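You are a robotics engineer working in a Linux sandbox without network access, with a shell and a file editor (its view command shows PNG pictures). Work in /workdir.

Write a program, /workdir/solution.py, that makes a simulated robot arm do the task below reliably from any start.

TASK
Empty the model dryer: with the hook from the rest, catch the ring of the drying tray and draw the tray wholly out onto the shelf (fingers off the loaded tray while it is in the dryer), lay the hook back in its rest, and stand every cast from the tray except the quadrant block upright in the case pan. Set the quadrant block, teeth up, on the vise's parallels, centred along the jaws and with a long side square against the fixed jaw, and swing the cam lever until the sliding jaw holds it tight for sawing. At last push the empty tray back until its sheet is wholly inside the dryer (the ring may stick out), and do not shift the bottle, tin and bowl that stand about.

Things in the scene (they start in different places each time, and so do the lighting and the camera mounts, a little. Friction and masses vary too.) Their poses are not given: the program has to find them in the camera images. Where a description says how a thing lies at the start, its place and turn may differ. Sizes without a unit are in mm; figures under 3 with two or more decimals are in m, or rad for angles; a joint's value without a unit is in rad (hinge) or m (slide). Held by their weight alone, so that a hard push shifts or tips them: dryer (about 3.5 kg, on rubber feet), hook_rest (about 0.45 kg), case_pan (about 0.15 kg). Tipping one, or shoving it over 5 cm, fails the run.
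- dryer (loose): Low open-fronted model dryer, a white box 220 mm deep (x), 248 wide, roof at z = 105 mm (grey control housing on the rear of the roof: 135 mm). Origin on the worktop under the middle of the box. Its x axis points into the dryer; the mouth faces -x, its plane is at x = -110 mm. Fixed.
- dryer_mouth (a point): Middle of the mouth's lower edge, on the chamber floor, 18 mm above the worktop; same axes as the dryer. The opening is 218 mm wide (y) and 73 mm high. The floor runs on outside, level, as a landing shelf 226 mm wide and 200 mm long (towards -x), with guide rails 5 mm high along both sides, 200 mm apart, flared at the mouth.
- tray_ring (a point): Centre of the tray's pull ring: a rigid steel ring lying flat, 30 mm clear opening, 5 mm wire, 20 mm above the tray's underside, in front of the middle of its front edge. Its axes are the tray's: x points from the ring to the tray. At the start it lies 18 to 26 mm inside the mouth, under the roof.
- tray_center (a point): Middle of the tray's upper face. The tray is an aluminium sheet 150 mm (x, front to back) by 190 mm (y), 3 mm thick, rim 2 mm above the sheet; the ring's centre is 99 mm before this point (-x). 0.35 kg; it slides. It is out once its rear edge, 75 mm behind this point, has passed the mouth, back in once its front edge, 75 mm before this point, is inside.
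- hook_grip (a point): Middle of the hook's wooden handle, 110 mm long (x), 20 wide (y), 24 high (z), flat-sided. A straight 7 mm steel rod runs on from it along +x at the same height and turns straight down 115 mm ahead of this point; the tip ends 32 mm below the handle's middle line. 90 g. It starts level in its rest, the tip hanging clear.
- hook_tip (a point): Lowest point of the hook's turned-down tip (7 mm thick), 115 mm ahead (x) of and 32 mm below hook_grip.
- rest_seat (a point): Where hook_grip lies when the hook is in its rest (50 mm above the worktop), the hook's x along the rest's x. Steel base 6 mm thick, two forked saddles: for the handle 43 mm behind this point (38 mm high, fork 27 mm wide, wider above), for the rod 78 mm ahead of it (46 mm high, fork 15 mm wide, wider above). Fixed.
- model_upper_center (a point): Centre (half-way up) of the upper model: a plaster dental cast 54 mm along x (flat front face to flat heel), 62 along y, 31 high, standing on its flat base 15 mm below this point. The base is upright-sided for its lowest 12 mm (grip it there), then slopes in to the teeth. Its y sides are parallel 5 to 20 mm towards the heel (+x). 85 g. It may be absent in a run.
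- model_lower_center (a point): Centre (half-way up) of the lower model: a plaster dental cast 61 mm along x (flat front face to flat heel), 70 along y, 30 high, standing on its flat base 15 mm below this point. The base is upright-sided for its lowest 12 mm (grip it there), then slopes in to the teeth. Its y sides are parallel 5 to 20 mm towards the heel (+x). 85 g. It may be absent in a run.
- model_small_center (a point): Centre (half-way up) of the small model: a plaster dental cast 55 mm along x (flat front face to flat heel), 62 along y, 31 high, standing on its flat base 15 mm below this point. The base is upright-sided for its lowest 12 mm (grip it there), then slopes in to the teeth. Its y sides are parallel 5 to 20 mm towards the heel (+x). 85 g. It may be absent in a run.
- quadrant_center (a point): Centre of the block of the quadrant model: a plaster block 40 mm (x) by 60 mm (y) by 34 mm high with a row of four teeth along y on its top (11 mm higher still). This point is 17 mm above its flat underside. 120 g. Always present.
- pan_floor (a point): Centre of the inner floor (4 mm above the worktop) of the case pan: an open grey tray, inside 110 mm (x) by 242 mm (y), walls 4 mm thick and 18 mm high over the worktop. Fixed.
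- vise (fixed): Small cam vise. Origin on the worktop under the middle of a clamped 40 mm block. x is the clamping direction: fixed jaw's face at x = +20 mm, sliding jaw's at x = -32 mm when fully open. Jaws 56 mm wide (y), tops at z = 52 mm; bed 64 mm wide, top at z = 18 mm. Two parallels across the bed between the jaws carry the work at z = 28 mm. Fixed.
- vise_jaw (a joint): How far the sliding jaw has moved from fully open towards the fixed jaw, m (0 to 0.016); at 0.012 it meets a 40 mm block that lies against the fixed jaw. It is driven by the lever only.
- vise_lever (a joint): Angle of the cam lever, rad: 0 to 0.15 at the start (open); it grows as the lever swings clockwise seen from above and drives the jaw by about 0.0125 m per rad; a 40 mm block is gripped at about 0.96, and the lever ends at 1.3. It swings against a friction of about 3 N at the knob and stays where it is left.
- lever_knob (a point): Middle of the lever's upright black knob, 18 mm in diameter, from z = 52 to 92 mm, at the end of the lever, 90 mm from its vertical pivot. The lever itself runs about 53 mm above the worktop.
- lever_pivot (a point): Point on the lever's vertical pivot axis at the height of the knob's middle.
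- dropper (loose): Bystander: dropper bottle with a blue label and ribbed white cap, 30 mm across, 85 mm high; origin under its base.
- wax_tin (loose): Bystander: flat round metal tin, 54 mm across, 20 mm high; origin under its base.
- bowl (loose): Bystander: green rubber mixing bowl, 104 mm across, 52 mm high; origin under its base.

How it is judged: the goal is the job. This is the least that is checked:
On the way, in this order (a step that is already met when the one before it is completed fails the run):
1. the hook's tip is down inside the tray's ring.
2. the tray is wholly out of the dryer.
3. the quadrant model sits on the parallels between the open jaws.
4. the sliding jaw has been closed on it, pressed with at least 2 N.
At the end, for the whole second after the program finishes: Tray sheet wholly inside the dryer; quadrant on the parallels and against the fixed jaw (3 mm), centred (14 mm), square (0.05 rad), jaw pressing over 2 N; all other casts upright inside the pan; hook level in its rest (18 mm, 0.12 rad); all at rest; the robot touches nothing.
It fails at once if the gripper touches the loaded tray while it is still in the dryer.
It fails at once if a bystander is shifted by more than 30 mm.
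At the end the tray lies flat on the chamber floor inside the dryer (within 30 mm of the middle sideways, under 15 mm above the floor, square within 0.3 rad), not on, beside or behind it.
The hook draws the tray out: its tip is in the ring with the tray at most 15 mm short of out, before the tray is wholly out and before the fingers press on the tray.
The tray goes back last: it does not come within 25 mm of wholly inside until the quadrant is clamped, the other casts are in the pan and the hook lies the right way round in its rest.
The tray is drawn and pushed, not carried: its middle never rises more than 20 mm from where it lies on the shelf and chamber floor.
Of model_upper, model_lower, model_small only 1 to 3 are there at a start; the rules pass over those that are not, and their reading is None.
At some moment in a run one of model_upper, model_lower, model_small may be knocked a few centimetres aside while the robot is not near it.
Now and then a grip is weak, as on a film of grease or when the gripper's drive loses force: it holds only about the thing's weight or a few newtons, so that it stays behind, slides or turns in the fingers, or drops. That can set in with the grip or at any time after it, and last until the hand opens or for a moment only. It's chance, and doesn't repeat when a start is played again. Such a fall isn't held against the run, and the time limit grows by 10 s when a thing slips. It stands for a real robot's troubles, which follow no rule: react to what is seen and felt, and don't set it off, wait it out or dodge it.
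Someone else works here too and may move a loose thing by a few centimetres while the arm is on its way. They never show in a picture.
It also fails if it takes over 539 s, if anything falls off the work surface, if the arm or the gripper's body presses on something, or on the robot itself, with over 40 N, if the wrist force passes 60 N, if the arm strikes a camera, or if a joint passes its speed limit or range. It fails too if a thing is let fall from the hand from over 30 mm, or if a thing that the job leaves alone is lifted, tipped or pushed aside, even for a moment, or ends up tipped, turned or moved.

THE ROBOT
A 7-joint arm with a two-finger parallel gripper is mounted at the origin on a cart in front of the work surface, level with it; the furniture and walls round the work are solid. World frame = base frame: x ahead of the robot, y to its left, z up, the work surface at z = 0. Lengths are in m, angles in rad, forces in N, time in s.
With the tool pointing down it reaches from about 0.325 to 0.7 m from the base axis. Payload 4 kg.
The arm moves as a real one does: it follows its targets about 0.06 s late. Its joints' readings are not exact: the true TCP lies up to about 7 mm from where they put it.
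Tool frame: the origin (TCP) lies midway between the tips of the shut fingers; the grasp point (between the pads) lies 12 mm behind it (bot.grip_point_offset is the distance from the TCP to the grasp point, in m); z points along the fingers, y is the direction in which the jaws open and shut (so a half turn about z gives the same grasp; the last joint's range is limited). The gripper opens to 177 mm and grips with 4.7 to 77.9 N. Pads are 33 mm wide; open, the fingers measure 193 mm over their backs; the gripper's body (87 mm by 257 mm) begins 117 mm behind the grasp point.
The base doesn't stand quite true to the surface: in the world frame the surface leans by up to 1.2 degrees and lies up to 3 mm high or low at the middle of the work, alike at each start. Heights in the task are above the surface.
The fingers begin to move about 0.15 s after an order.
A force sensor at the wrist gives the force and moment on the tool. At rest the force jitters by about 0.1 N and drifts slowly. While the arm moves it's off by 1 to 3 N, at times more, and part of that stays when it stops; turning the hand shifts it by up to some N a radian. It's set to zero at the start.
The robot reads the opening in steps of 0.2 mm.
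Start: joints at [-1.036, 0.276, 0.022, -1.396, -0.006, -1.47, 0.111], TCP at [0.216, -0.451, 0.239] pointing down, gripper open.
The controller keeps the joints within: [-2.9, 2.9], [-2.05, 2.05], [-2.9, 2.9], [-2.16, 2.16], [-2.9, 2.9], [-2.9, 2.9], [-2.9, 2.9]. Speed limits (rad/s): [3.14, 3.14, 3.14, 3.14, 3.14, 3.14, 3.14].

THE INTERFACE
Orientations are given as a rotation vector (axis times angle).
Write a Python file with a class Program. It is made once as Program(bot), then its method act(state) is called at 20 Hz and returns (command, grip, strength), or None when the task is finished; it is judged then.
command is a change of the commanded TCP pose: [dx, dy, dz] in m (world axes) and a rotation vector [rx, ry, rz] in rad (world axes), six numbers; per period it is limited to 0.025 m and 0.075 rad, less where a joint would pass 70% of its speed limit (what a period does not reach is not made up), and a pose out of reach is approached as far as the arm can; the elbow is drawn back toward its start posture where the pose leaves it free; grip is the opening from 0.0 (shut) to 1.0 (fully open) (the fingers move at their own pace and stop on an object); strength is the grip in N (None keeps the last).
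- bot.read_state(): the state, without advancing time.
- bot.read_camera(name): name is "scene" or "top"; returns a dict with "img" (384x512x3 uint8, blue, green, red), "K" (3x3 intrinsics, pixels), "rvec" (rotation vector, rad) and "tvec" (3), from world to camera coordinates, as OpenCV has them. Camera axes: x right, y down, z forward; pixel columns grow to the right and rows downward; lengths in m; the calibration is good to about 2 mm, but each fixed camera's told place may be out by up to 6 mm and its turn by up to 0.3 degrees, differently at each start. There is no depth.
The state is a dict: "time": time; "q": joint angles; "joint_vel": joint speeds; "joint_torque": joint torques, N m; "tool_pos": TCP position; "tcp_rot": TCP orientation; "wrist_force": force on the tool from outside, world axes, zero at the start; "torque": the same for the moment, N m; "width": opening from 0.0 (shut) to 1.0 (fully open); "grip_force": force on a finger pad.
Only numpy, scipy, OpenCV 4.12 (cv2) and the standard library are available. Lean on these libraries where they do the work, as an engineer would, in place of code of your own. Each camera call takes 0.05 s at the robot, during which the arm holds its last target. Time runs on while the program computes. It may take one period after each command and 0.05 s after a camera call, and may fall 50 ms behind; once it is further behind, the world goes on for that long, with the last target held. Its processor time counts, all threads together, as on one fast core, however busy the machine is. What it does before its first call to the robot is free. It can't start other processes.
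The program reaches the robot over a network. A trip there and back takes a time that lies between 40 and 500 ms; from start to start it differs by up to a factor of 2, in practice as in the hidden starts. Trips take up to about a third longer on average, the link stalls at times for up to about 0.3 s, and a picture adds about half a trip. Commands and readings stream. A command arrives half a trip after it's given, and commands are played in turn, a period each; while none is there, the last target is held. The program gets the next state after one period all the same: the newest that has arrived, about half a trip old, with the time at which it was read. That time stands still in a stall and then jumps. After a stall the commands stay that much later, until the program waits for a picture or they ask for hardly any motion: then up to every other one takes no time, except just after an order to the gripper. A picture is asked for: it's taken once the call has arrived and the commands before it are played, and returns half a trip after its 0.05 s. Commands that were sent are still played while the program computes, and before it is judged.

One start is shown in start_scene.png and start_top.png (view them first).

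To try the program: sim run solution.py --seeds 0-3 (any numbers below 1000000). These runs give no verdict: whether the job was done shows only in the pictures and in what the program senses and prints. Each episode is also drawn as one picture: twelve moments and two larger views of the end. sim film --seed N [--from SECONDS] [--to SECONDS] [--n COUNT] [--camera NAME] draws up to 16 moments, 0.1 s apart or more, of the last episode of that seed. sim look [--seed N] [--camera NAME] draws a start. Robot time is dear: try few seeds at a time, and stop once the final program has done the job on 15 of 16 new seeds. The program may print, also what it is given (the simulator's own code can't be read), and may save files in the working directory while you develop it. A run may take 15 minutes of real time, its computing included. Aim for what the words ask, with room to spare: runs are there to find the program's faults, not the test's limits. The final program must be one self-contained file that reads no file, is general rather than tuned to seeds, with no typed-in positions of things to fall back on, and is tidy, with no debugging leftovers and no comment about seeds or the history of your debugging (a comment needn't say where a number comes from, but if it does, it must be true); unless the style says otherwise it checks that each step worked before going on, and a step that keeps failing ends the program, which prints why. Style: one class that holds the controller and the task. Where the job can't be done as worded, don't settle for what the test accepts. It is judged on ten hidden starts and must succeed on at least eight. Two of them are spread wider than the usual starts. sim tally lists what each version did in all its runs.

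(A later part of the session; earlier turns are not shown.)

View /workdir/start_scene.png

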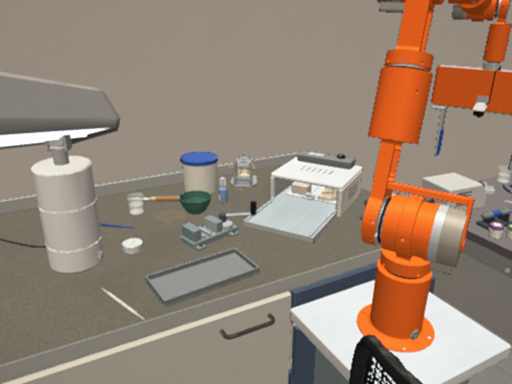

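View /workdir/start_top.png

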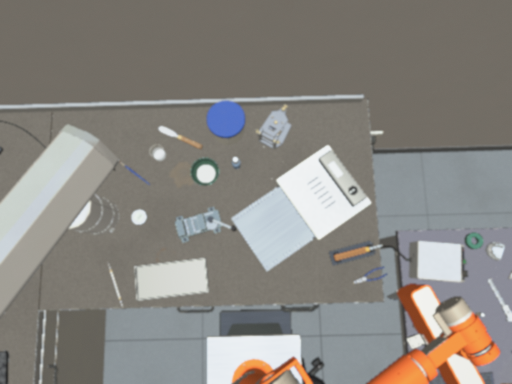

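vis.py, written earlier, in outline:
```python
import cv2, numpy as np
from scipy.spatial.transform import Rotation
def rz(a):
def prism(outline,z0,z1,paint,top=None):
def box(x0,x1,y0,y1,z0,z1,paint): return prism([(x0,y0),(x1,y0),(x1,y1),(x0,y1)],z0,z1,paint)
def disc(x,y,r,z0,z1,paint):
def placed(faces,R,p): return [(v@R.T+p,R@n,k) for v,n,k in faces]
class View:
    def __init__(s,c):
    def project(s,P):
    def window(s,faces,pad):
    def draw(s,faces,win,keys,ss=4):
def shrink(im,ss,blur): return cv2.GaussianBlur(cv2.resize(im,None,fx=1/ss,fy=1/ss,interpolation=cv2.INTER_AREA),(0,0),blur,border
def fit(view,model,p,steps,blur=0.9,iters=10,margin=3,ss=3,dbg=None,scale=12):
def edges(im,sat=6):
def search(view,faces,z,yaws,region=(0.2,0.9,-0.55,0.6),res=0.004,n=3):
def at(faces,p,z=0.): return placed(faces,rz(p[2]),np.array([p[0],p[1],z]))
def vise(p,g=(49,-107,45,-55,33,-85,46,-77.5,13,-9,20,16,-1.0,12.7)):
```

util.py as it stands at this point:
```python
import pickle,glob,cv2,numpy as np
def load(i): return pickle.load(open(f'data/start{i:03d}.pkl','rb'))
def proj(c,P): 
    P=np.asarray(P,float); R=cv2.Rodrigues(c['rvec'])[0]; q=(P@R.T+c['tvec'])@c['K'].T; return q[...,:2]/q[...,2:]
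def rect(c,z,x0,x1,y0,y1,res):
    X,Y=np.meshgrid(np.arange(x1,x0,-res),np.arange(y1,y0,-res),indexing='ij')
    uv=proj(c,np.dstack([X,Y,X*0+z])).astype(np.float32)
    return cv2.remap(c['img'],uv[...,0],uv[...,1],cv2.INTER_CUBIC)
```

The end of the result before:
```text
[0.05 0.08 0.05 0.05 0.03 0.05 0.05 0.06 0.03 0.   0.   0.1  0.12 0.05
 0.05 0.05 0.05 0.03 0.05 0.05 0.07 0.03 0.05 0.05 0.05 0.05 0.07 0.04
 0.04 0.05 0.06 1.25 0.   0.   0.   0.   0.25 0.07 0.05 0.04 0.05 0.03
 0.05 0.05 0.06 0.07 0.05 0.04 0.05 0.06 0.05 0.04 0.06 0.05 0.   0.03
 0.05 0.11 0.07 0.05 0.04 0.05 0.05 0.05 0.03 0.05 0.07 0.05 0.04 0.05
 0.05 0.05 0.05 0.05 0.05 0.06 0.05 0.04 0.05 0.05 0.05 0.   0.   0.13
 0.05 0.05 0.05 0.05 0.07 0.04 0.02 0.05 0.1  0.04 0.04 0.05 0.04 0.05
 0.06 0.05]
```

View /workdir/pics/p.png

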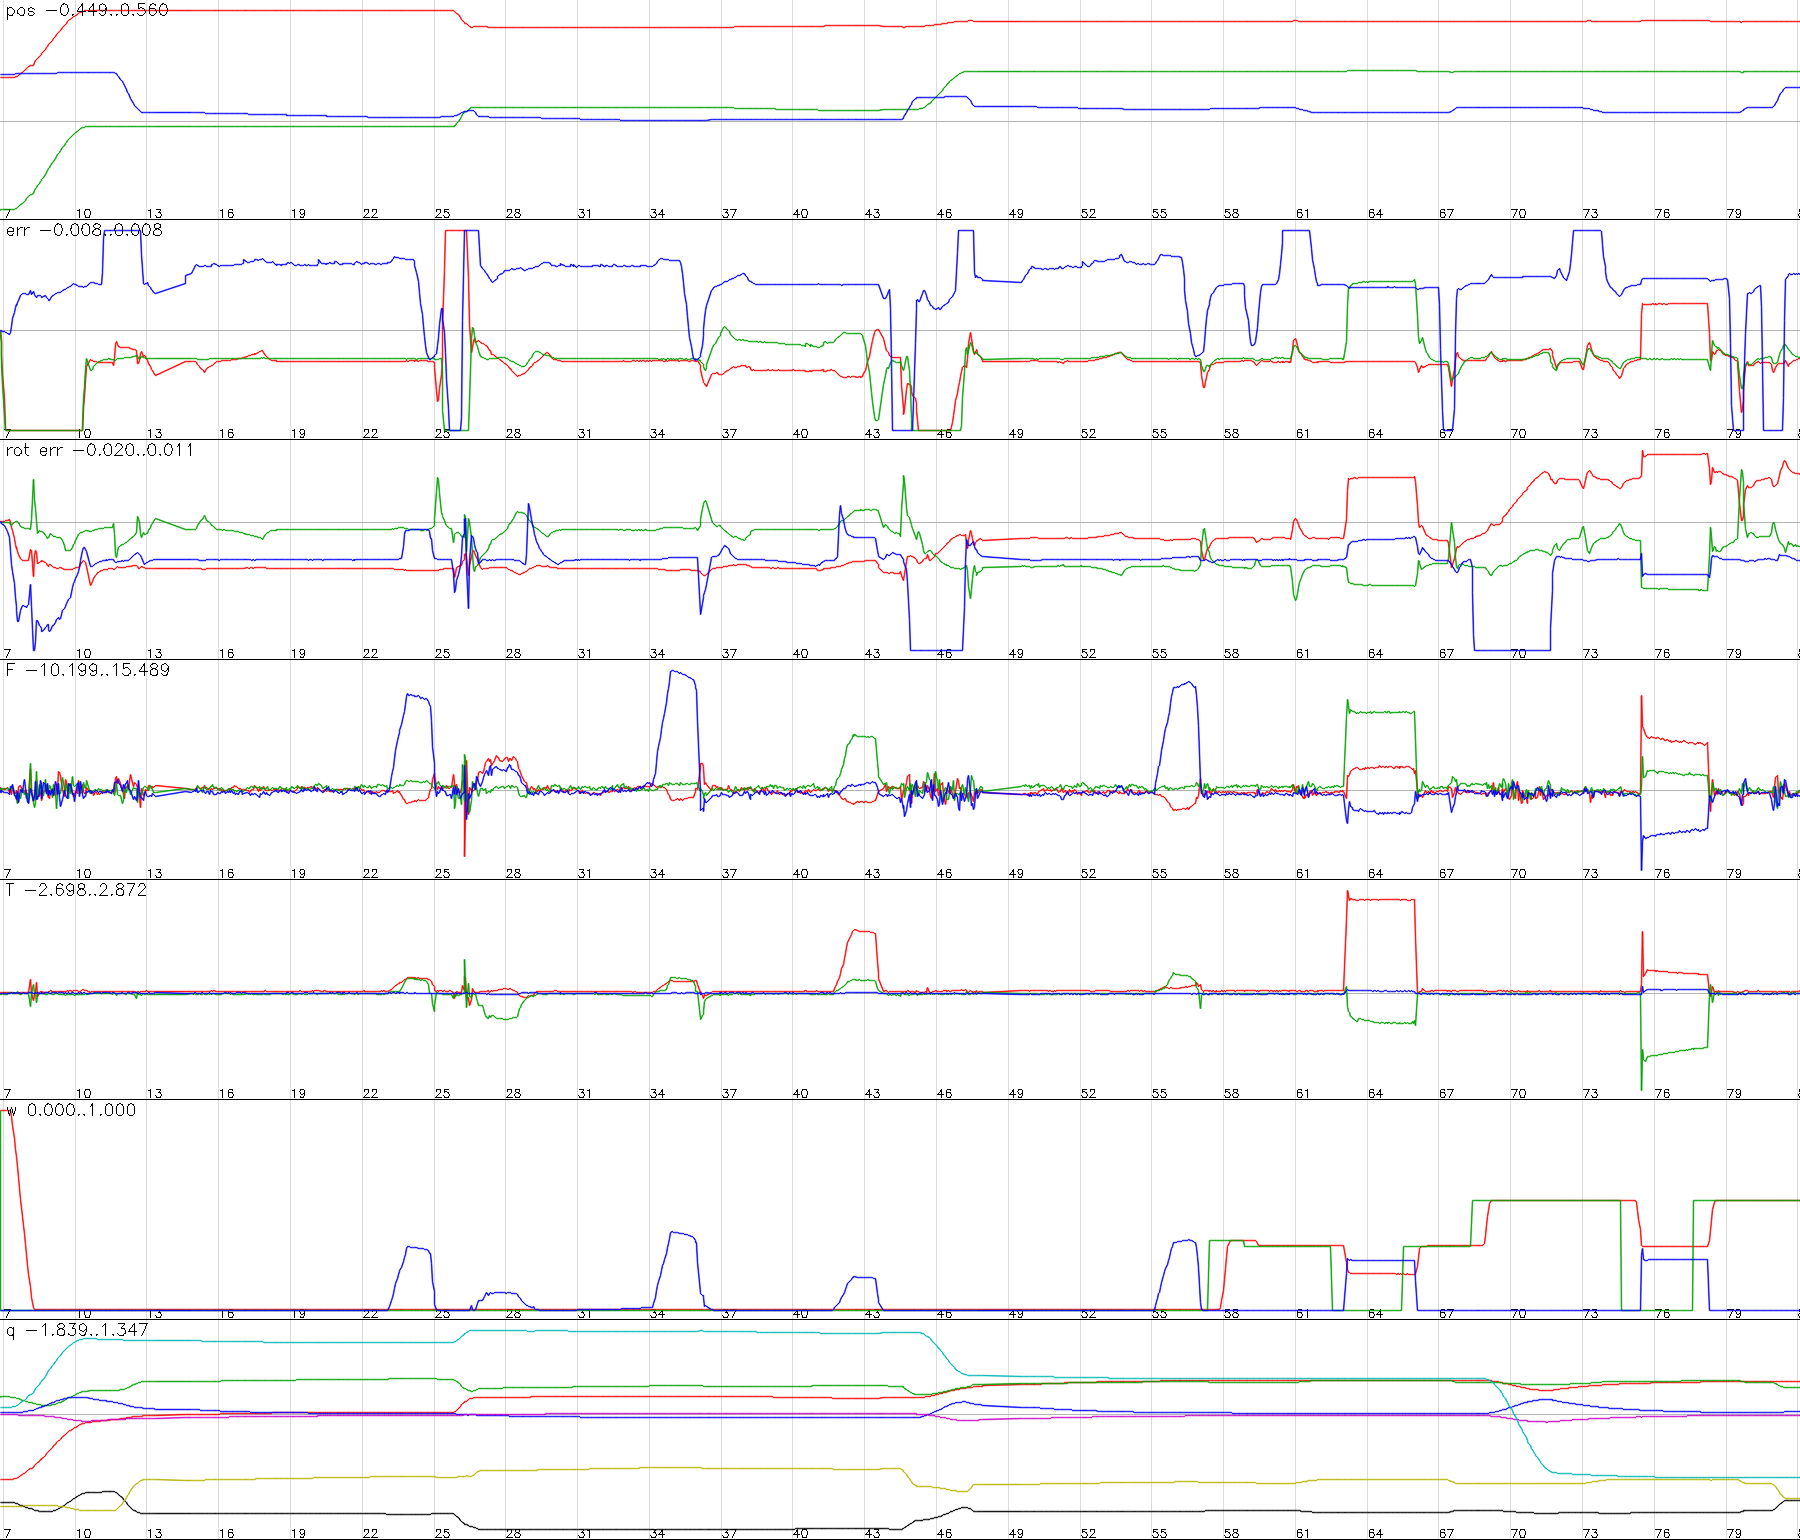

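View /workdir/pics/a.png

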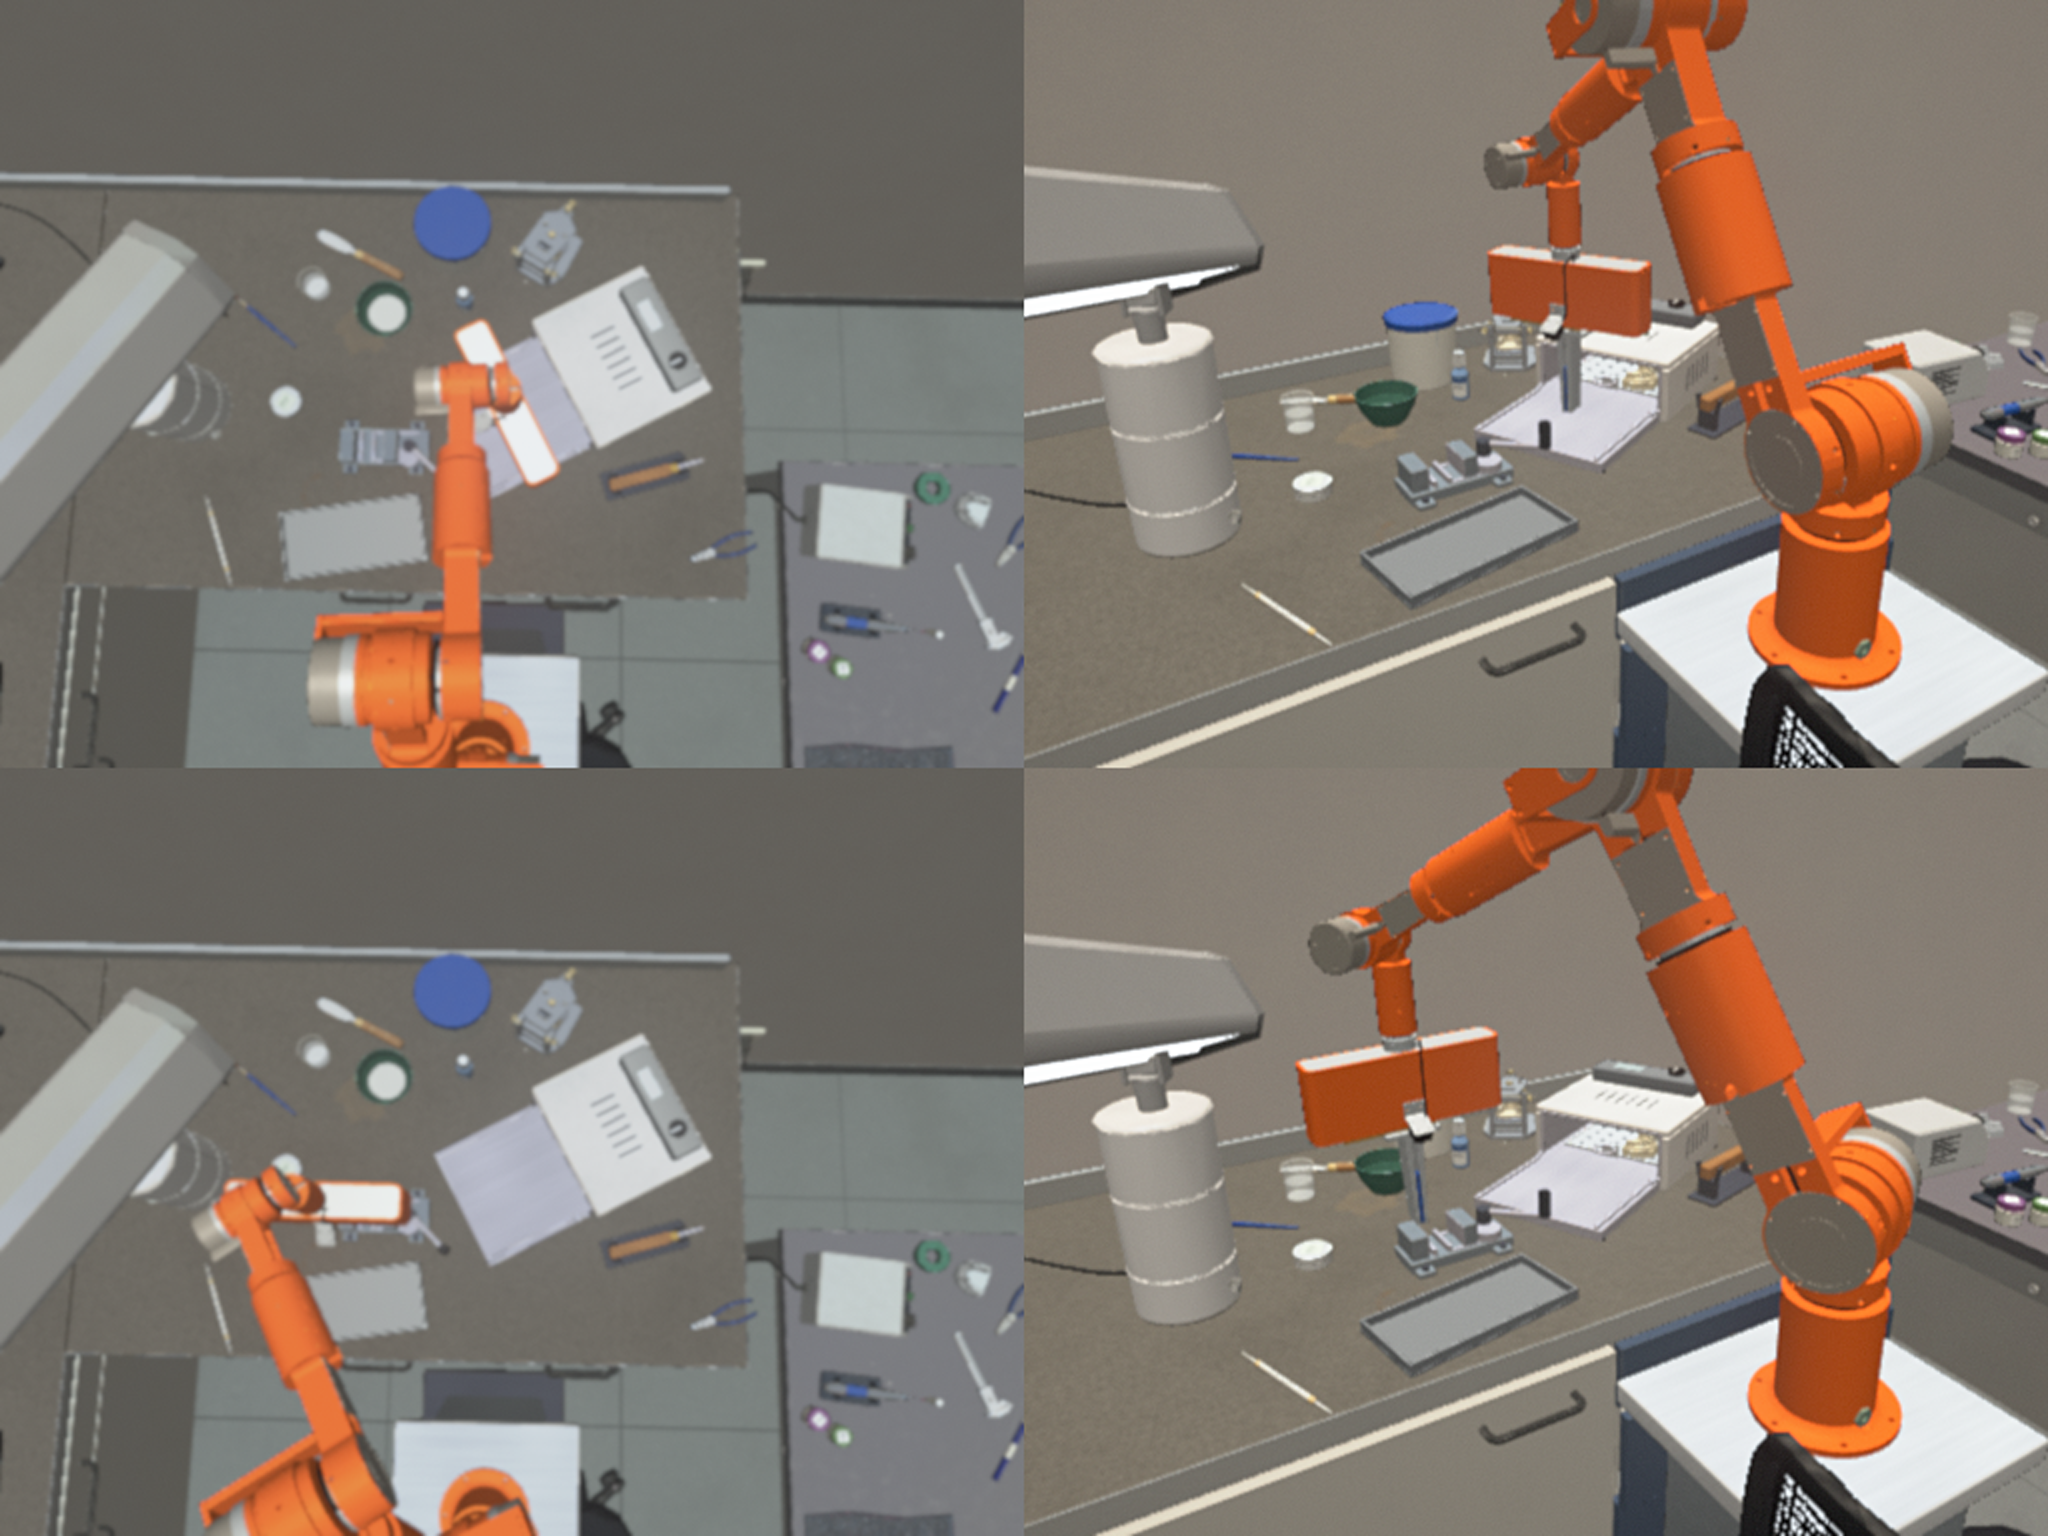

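```bash
cd /workdir; python3 - <<'E'
import pickle;from vis import *;from util import load
from scipy.optimize import least_squares
np.set_printoptions(precision=3,suppress=True,linewidth=150)
res=pickle.load(open('res.pkl','rb'))
for i,r in res.items():
    D,V,H=r['d'],r['v'],r['h']
    f=lambda p:(rz(D[2]).T@np.r_[p[:2]-D[:2],0])[:2]*1000
    piv=np.r_[V[:2],0]+rz(V[2])@[-.0775,0,0];kn=piv+rz(V[2]+V[3])@[.09,0,0]
    print(i,'knob',f(kn).round(),'hub',f(piv).round(),'vise',f(V).round(),'hook',f(H).round(),round(H[2]-D[2],2),'r',np.hypot(*V[:2]).round(3))
L,P=pickle.load(open('data/e1_62101.pkl','rb'))
q=np.array([l['q'] for l in L])[::8];X=np.array([l['tool_pos'] for l in L])[::8]
def fk(q,g,sg):
    R=Rotation.identity(len(q));p=np.zeros((len(q),3))
    for j,(ax,o) in enumerate(zip('zyzyzyz',[(0,0,0),(g[0],0,g[1]),(0,0,0),(g[2],g[7],g[3]),(0,0,0),(g[4],g[8],g[5]),(0,0,0)])):
        p=p+R.apply(o);R=R*Rotation.from_euler(ax,sg[j]*q[:,j])
    return p+R.apply([0,0,g[6]])
for sg in([1,1,1,-1,1,-1,1],[1,1,-1,-1,-1,-1,1],[1,1,1,-1,-1,-1,1],[1,1,-1,-1,1,-1,1]):
    r=least_squares(lambda g:(fk(q,g,sg)-X).ravel(),[0,.3,0,.4,0,.4,.4,0,0]);print(sg,r.x,np.std(r.fun))
t,s=View(P[3][2]),View(P[4][2])
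def tri(a,b):
    r=least_squares(lambda p:np.r_[t.project(p)-np.array(a)/2,s.project(p)-np.array(b)/2],[.6,.4,.3]);print(r.x,r.fun)
tri((232,293),(238,250));tri((196,250),(200,188));tri((135,222),(200,188));tri((150,400),(128,340))
E
```

```text
0 knob [-202.  167.] hub [-253.  241.] vise [-328.  259.] hook [ -63. -242.] -0.1 r 0.713
1 knob [-291.  148.] hub [-336.  226.] vise [-407.  257.] hook [ -85. -258.] -0.37 r 0.686
2 knob [-338.  119.] hub [-390.  193.] vise [-463.  217.] hook [  24. -253.] -0.07 r 0.701
3 knob [-357.   23.] hub [-405.  100.] vise [-479.  122.] hook [-117. -188.] -0.35 r 0.599
4 knob [-322.  -10.] hub [-377.   61.] vise [-452.   81.] hook [  -1. -191.] -0.1 r 0.556
5 knob [-397.  154.] hub [-442.  231.] vise [-514.  261.] hook [-175. -195.] -0.12 r 0.684
6 knob [-363.  -53.] hub [-395.   31.] vise [-463.   68.] hook [ -59. -199.] -0.2 r 0.552
7 knob [-273.  117.] hub [-322.  192.] vise [-397.  213.] hook [-163. -199.] -0.2 r 0.652
8 knob [-325.   83.] hub [-389.  146.] vise [-466.  158.] hook [ -31. -191.] -0.07 r 0.633
9 knob [-253.  109.] hub [-276.  196.] vise [-341.  238.] hook [ -23. -196.] -0.29 r 0.661
10 knob [-346.   38.] hub [-390.  117.] vise [-461.  147.] hook [ -92. -186.] -0.3 r 0.612
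11 knob [-264.  133.] hub [-316.  206.] vise [-390.  229.] hook [-190. -183.] -0.17 r 0.704
12 knob [-377.   89.] hub [-418.  170.] vise [-489.  199.] hook [ -97. -195.] -0.06 r 0.675
13 knob [-333.  136.] hub [-388.  207.] vise [-462.  229.] hook [ -76. -199.] -0.19 r 0.678
14 knob [-280.  171.] hub [-306.  257.] vise [-372.  299.] hook [-161. -226.] -0.16 r 0.715
15 knob [-324.   92.] hub [-394.  149.] vise [-471.  154.] hook [ -98. -185.] -0.27 r 0.674
[1, 1, 1, -1, 1, -1, 1] [ 0.004  0.342  0.004  0.458  0.024  0.377  0.483 -0.007 -0.045] 0.0018072009436643404
[1, 1, -1, -1, -1, -1, 1] [ 0.303 -2.169 -0.346  0.575  0.117  0.391 -1.85  -0.064  0.031] 0.021772563637394944
[1, 1, 1, -1, -1, -1, 1] [ 0.008 -0.153 -0.004  0.469  0.029  0.38  -0.004 -0.106  0.051] 0.0023638678155476277
[1, 1, -1, -1, 1, -1, 1] [ 0.046 -1.072 -0.061  0.516  0.052  0.383 -0.876  0.019 -0.078] 0.008818972335893595
[0.697 0.37  0.337] [-1.27 -0.52  1.25  0.37]
[0.735 0.397 0.418] [-2.32  -0.852  2.352  0.791]
[0.753 0.432 0.436] [ 13.35    4.541 -13.395  -4.862]
[0.554 0.528 0.279] [-9.544 -3.445  7.654  2.62 ]
```

```bash
cd /workdir; cat > t3.py <<'E'
from util import load
from vis import *
import pickle
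from multiprocessing import Pool
cv2.setNumThreads(1)
np.set_printoptions(precision=3,suppress=True,linewidth=190)
res=pickle.load(open('res.pkl','rb'))
Rb=Rotation.from_rotvec([.018,-.005,0]).as_matrix();tb=np.array([0,0,-.003])
def bench(c):
    v=View(c);v.t=v.t+v.R@tb;v.R=v.R@Rb;v.eye=-v.R.T@v.t;return v
DR=box(-110,110,-124,124,91,105,'shell')+box(-110,110,-124,-109,0,91,'shell')+box(-110,110,109,124,0,91,'shell')+box(-310,110,-113,113,0,18,'shelf')+box(48,103,-99,99,105,128,'housing')
def f(i):
    d=load(i);t,s=bench(d['top'][0]),bench(d['scene'][0]);dbg=[]
    p,e,_=fit(t,lambda p:at(DR,p),res[i]['d'],[.0015,.0015,.01])
    q,e2,_=fit(s,lambda q:at(DR,[q[0],q[1],p[2]],q[2]*0),[p[0],p[1],0],[.002,.002],.7,iters=20,dbg=dbg,margin=2)
    X,Y=np.meshgrid(np.arange(-40,-160,-.5),np.arange(120,-120,-.5),indexing='ij')
    P=np.dstack([X,Y,X*0+38])*MM@rz(p[2]).T+[q[0],q[1],0]
    uv=s.project(P).astype(np.float32);im=cv2.remap(d['scene'][0]['img'],uv[...,0],uv[...,1],cv2.INTER_CUBIC)
    cv2.circle(im,(240,96),35,(0,0,255))
    u,v=s.project(np.array([-.1,0,.04])@rz(p[2]).T+[q[0],q[1],0]).round().astype(int)
    print(i,p,(q[:2]-p[:2])*1000,e,e2)
    return np.vstack([im,cv2.resize(d['scene'][0]['img'][v-14:v+10,u-24:u+24],None,fx=10,fy=10,interpolation=cv2.INTER_CUBIC)]),dbg[0]
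with Pool(4) as P: O=P.map(f,range(16))
A=[o[0] for o in O];cv2.imwrite('pics/a.png',np.vstack([np.hstack(A[i:i+4]) for i in range(0,16,4)]))
show([o[1] for o in O[:6]],'pics/b.png',2,2)
E
OMP_NUM_THREADS=1 python3 t3.py
```

View /workdir/pics/a.png

View /workdir/pics/b.png

```text
2 [ 0.669 -0.175  5.255] [-17.996   9.405] 9.79734127508395 17.4118645679727
8 [ 0.639 -0.183  5.208] [ 8.546 -5.12 ] 9.4546392391539 22.166479387755906
12 [ 0.636 -0.239  5.151] [ 0.511 -6.687] 8.962776511771017 23.882790071605665
0 [ 0.628 -0.211  5.248] [-15.33   -1.426] 9.49228944206351 16.14321266485185
6 [ 0.666 -0.22   5.208] [13.46   3.055] 8.203898999370773 25.26582403589544
10 [ 0.631 -0.261  5.146] [ 3.491 -4.338] 8.99573694586544 20.421690218629298
14 [ 0.636 -0.223  5.323] [ 2.398 -0.625] 8.517108218021582 14.916362482958982
3 [ 0.674 -0.199  5.254] [5.205 5.883] 8.476855600060457 29.81116626708806
5 [ 0.616 -0.289  5.177] [5.626 0.647] 9.651748095957347 28.30634450946342
9 [ 0.623 -0.225  5.298] [-10.468   2.379] 10.01777270671708 20.492392413594054
13 [ 0.638 -0.286  5.174] [-8.133 -6.868] 8.973322945974703 21.427185688666125
1 [ 0.649 -0.185  5.339] [ 0.881 -3.393] 9.510676199980105 19.580828978122664
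4 [ 0.63  -0.256  5.127] [ 3.149 -4.677] 9.800466973118484 25.088621920438246
7 [ 0.615 -0.288  5.168] [-9.352  1.467] 10.05750780576104 26.288880944440233
11 [ 0.628 -0.278  5.121] [2.351 1.593] 10.034530972644681 17.98295570487406
15 [ 0.663 -0.221  5.125] [-14.371  -2.418] 8.12902393495946 23.84695244373258
```

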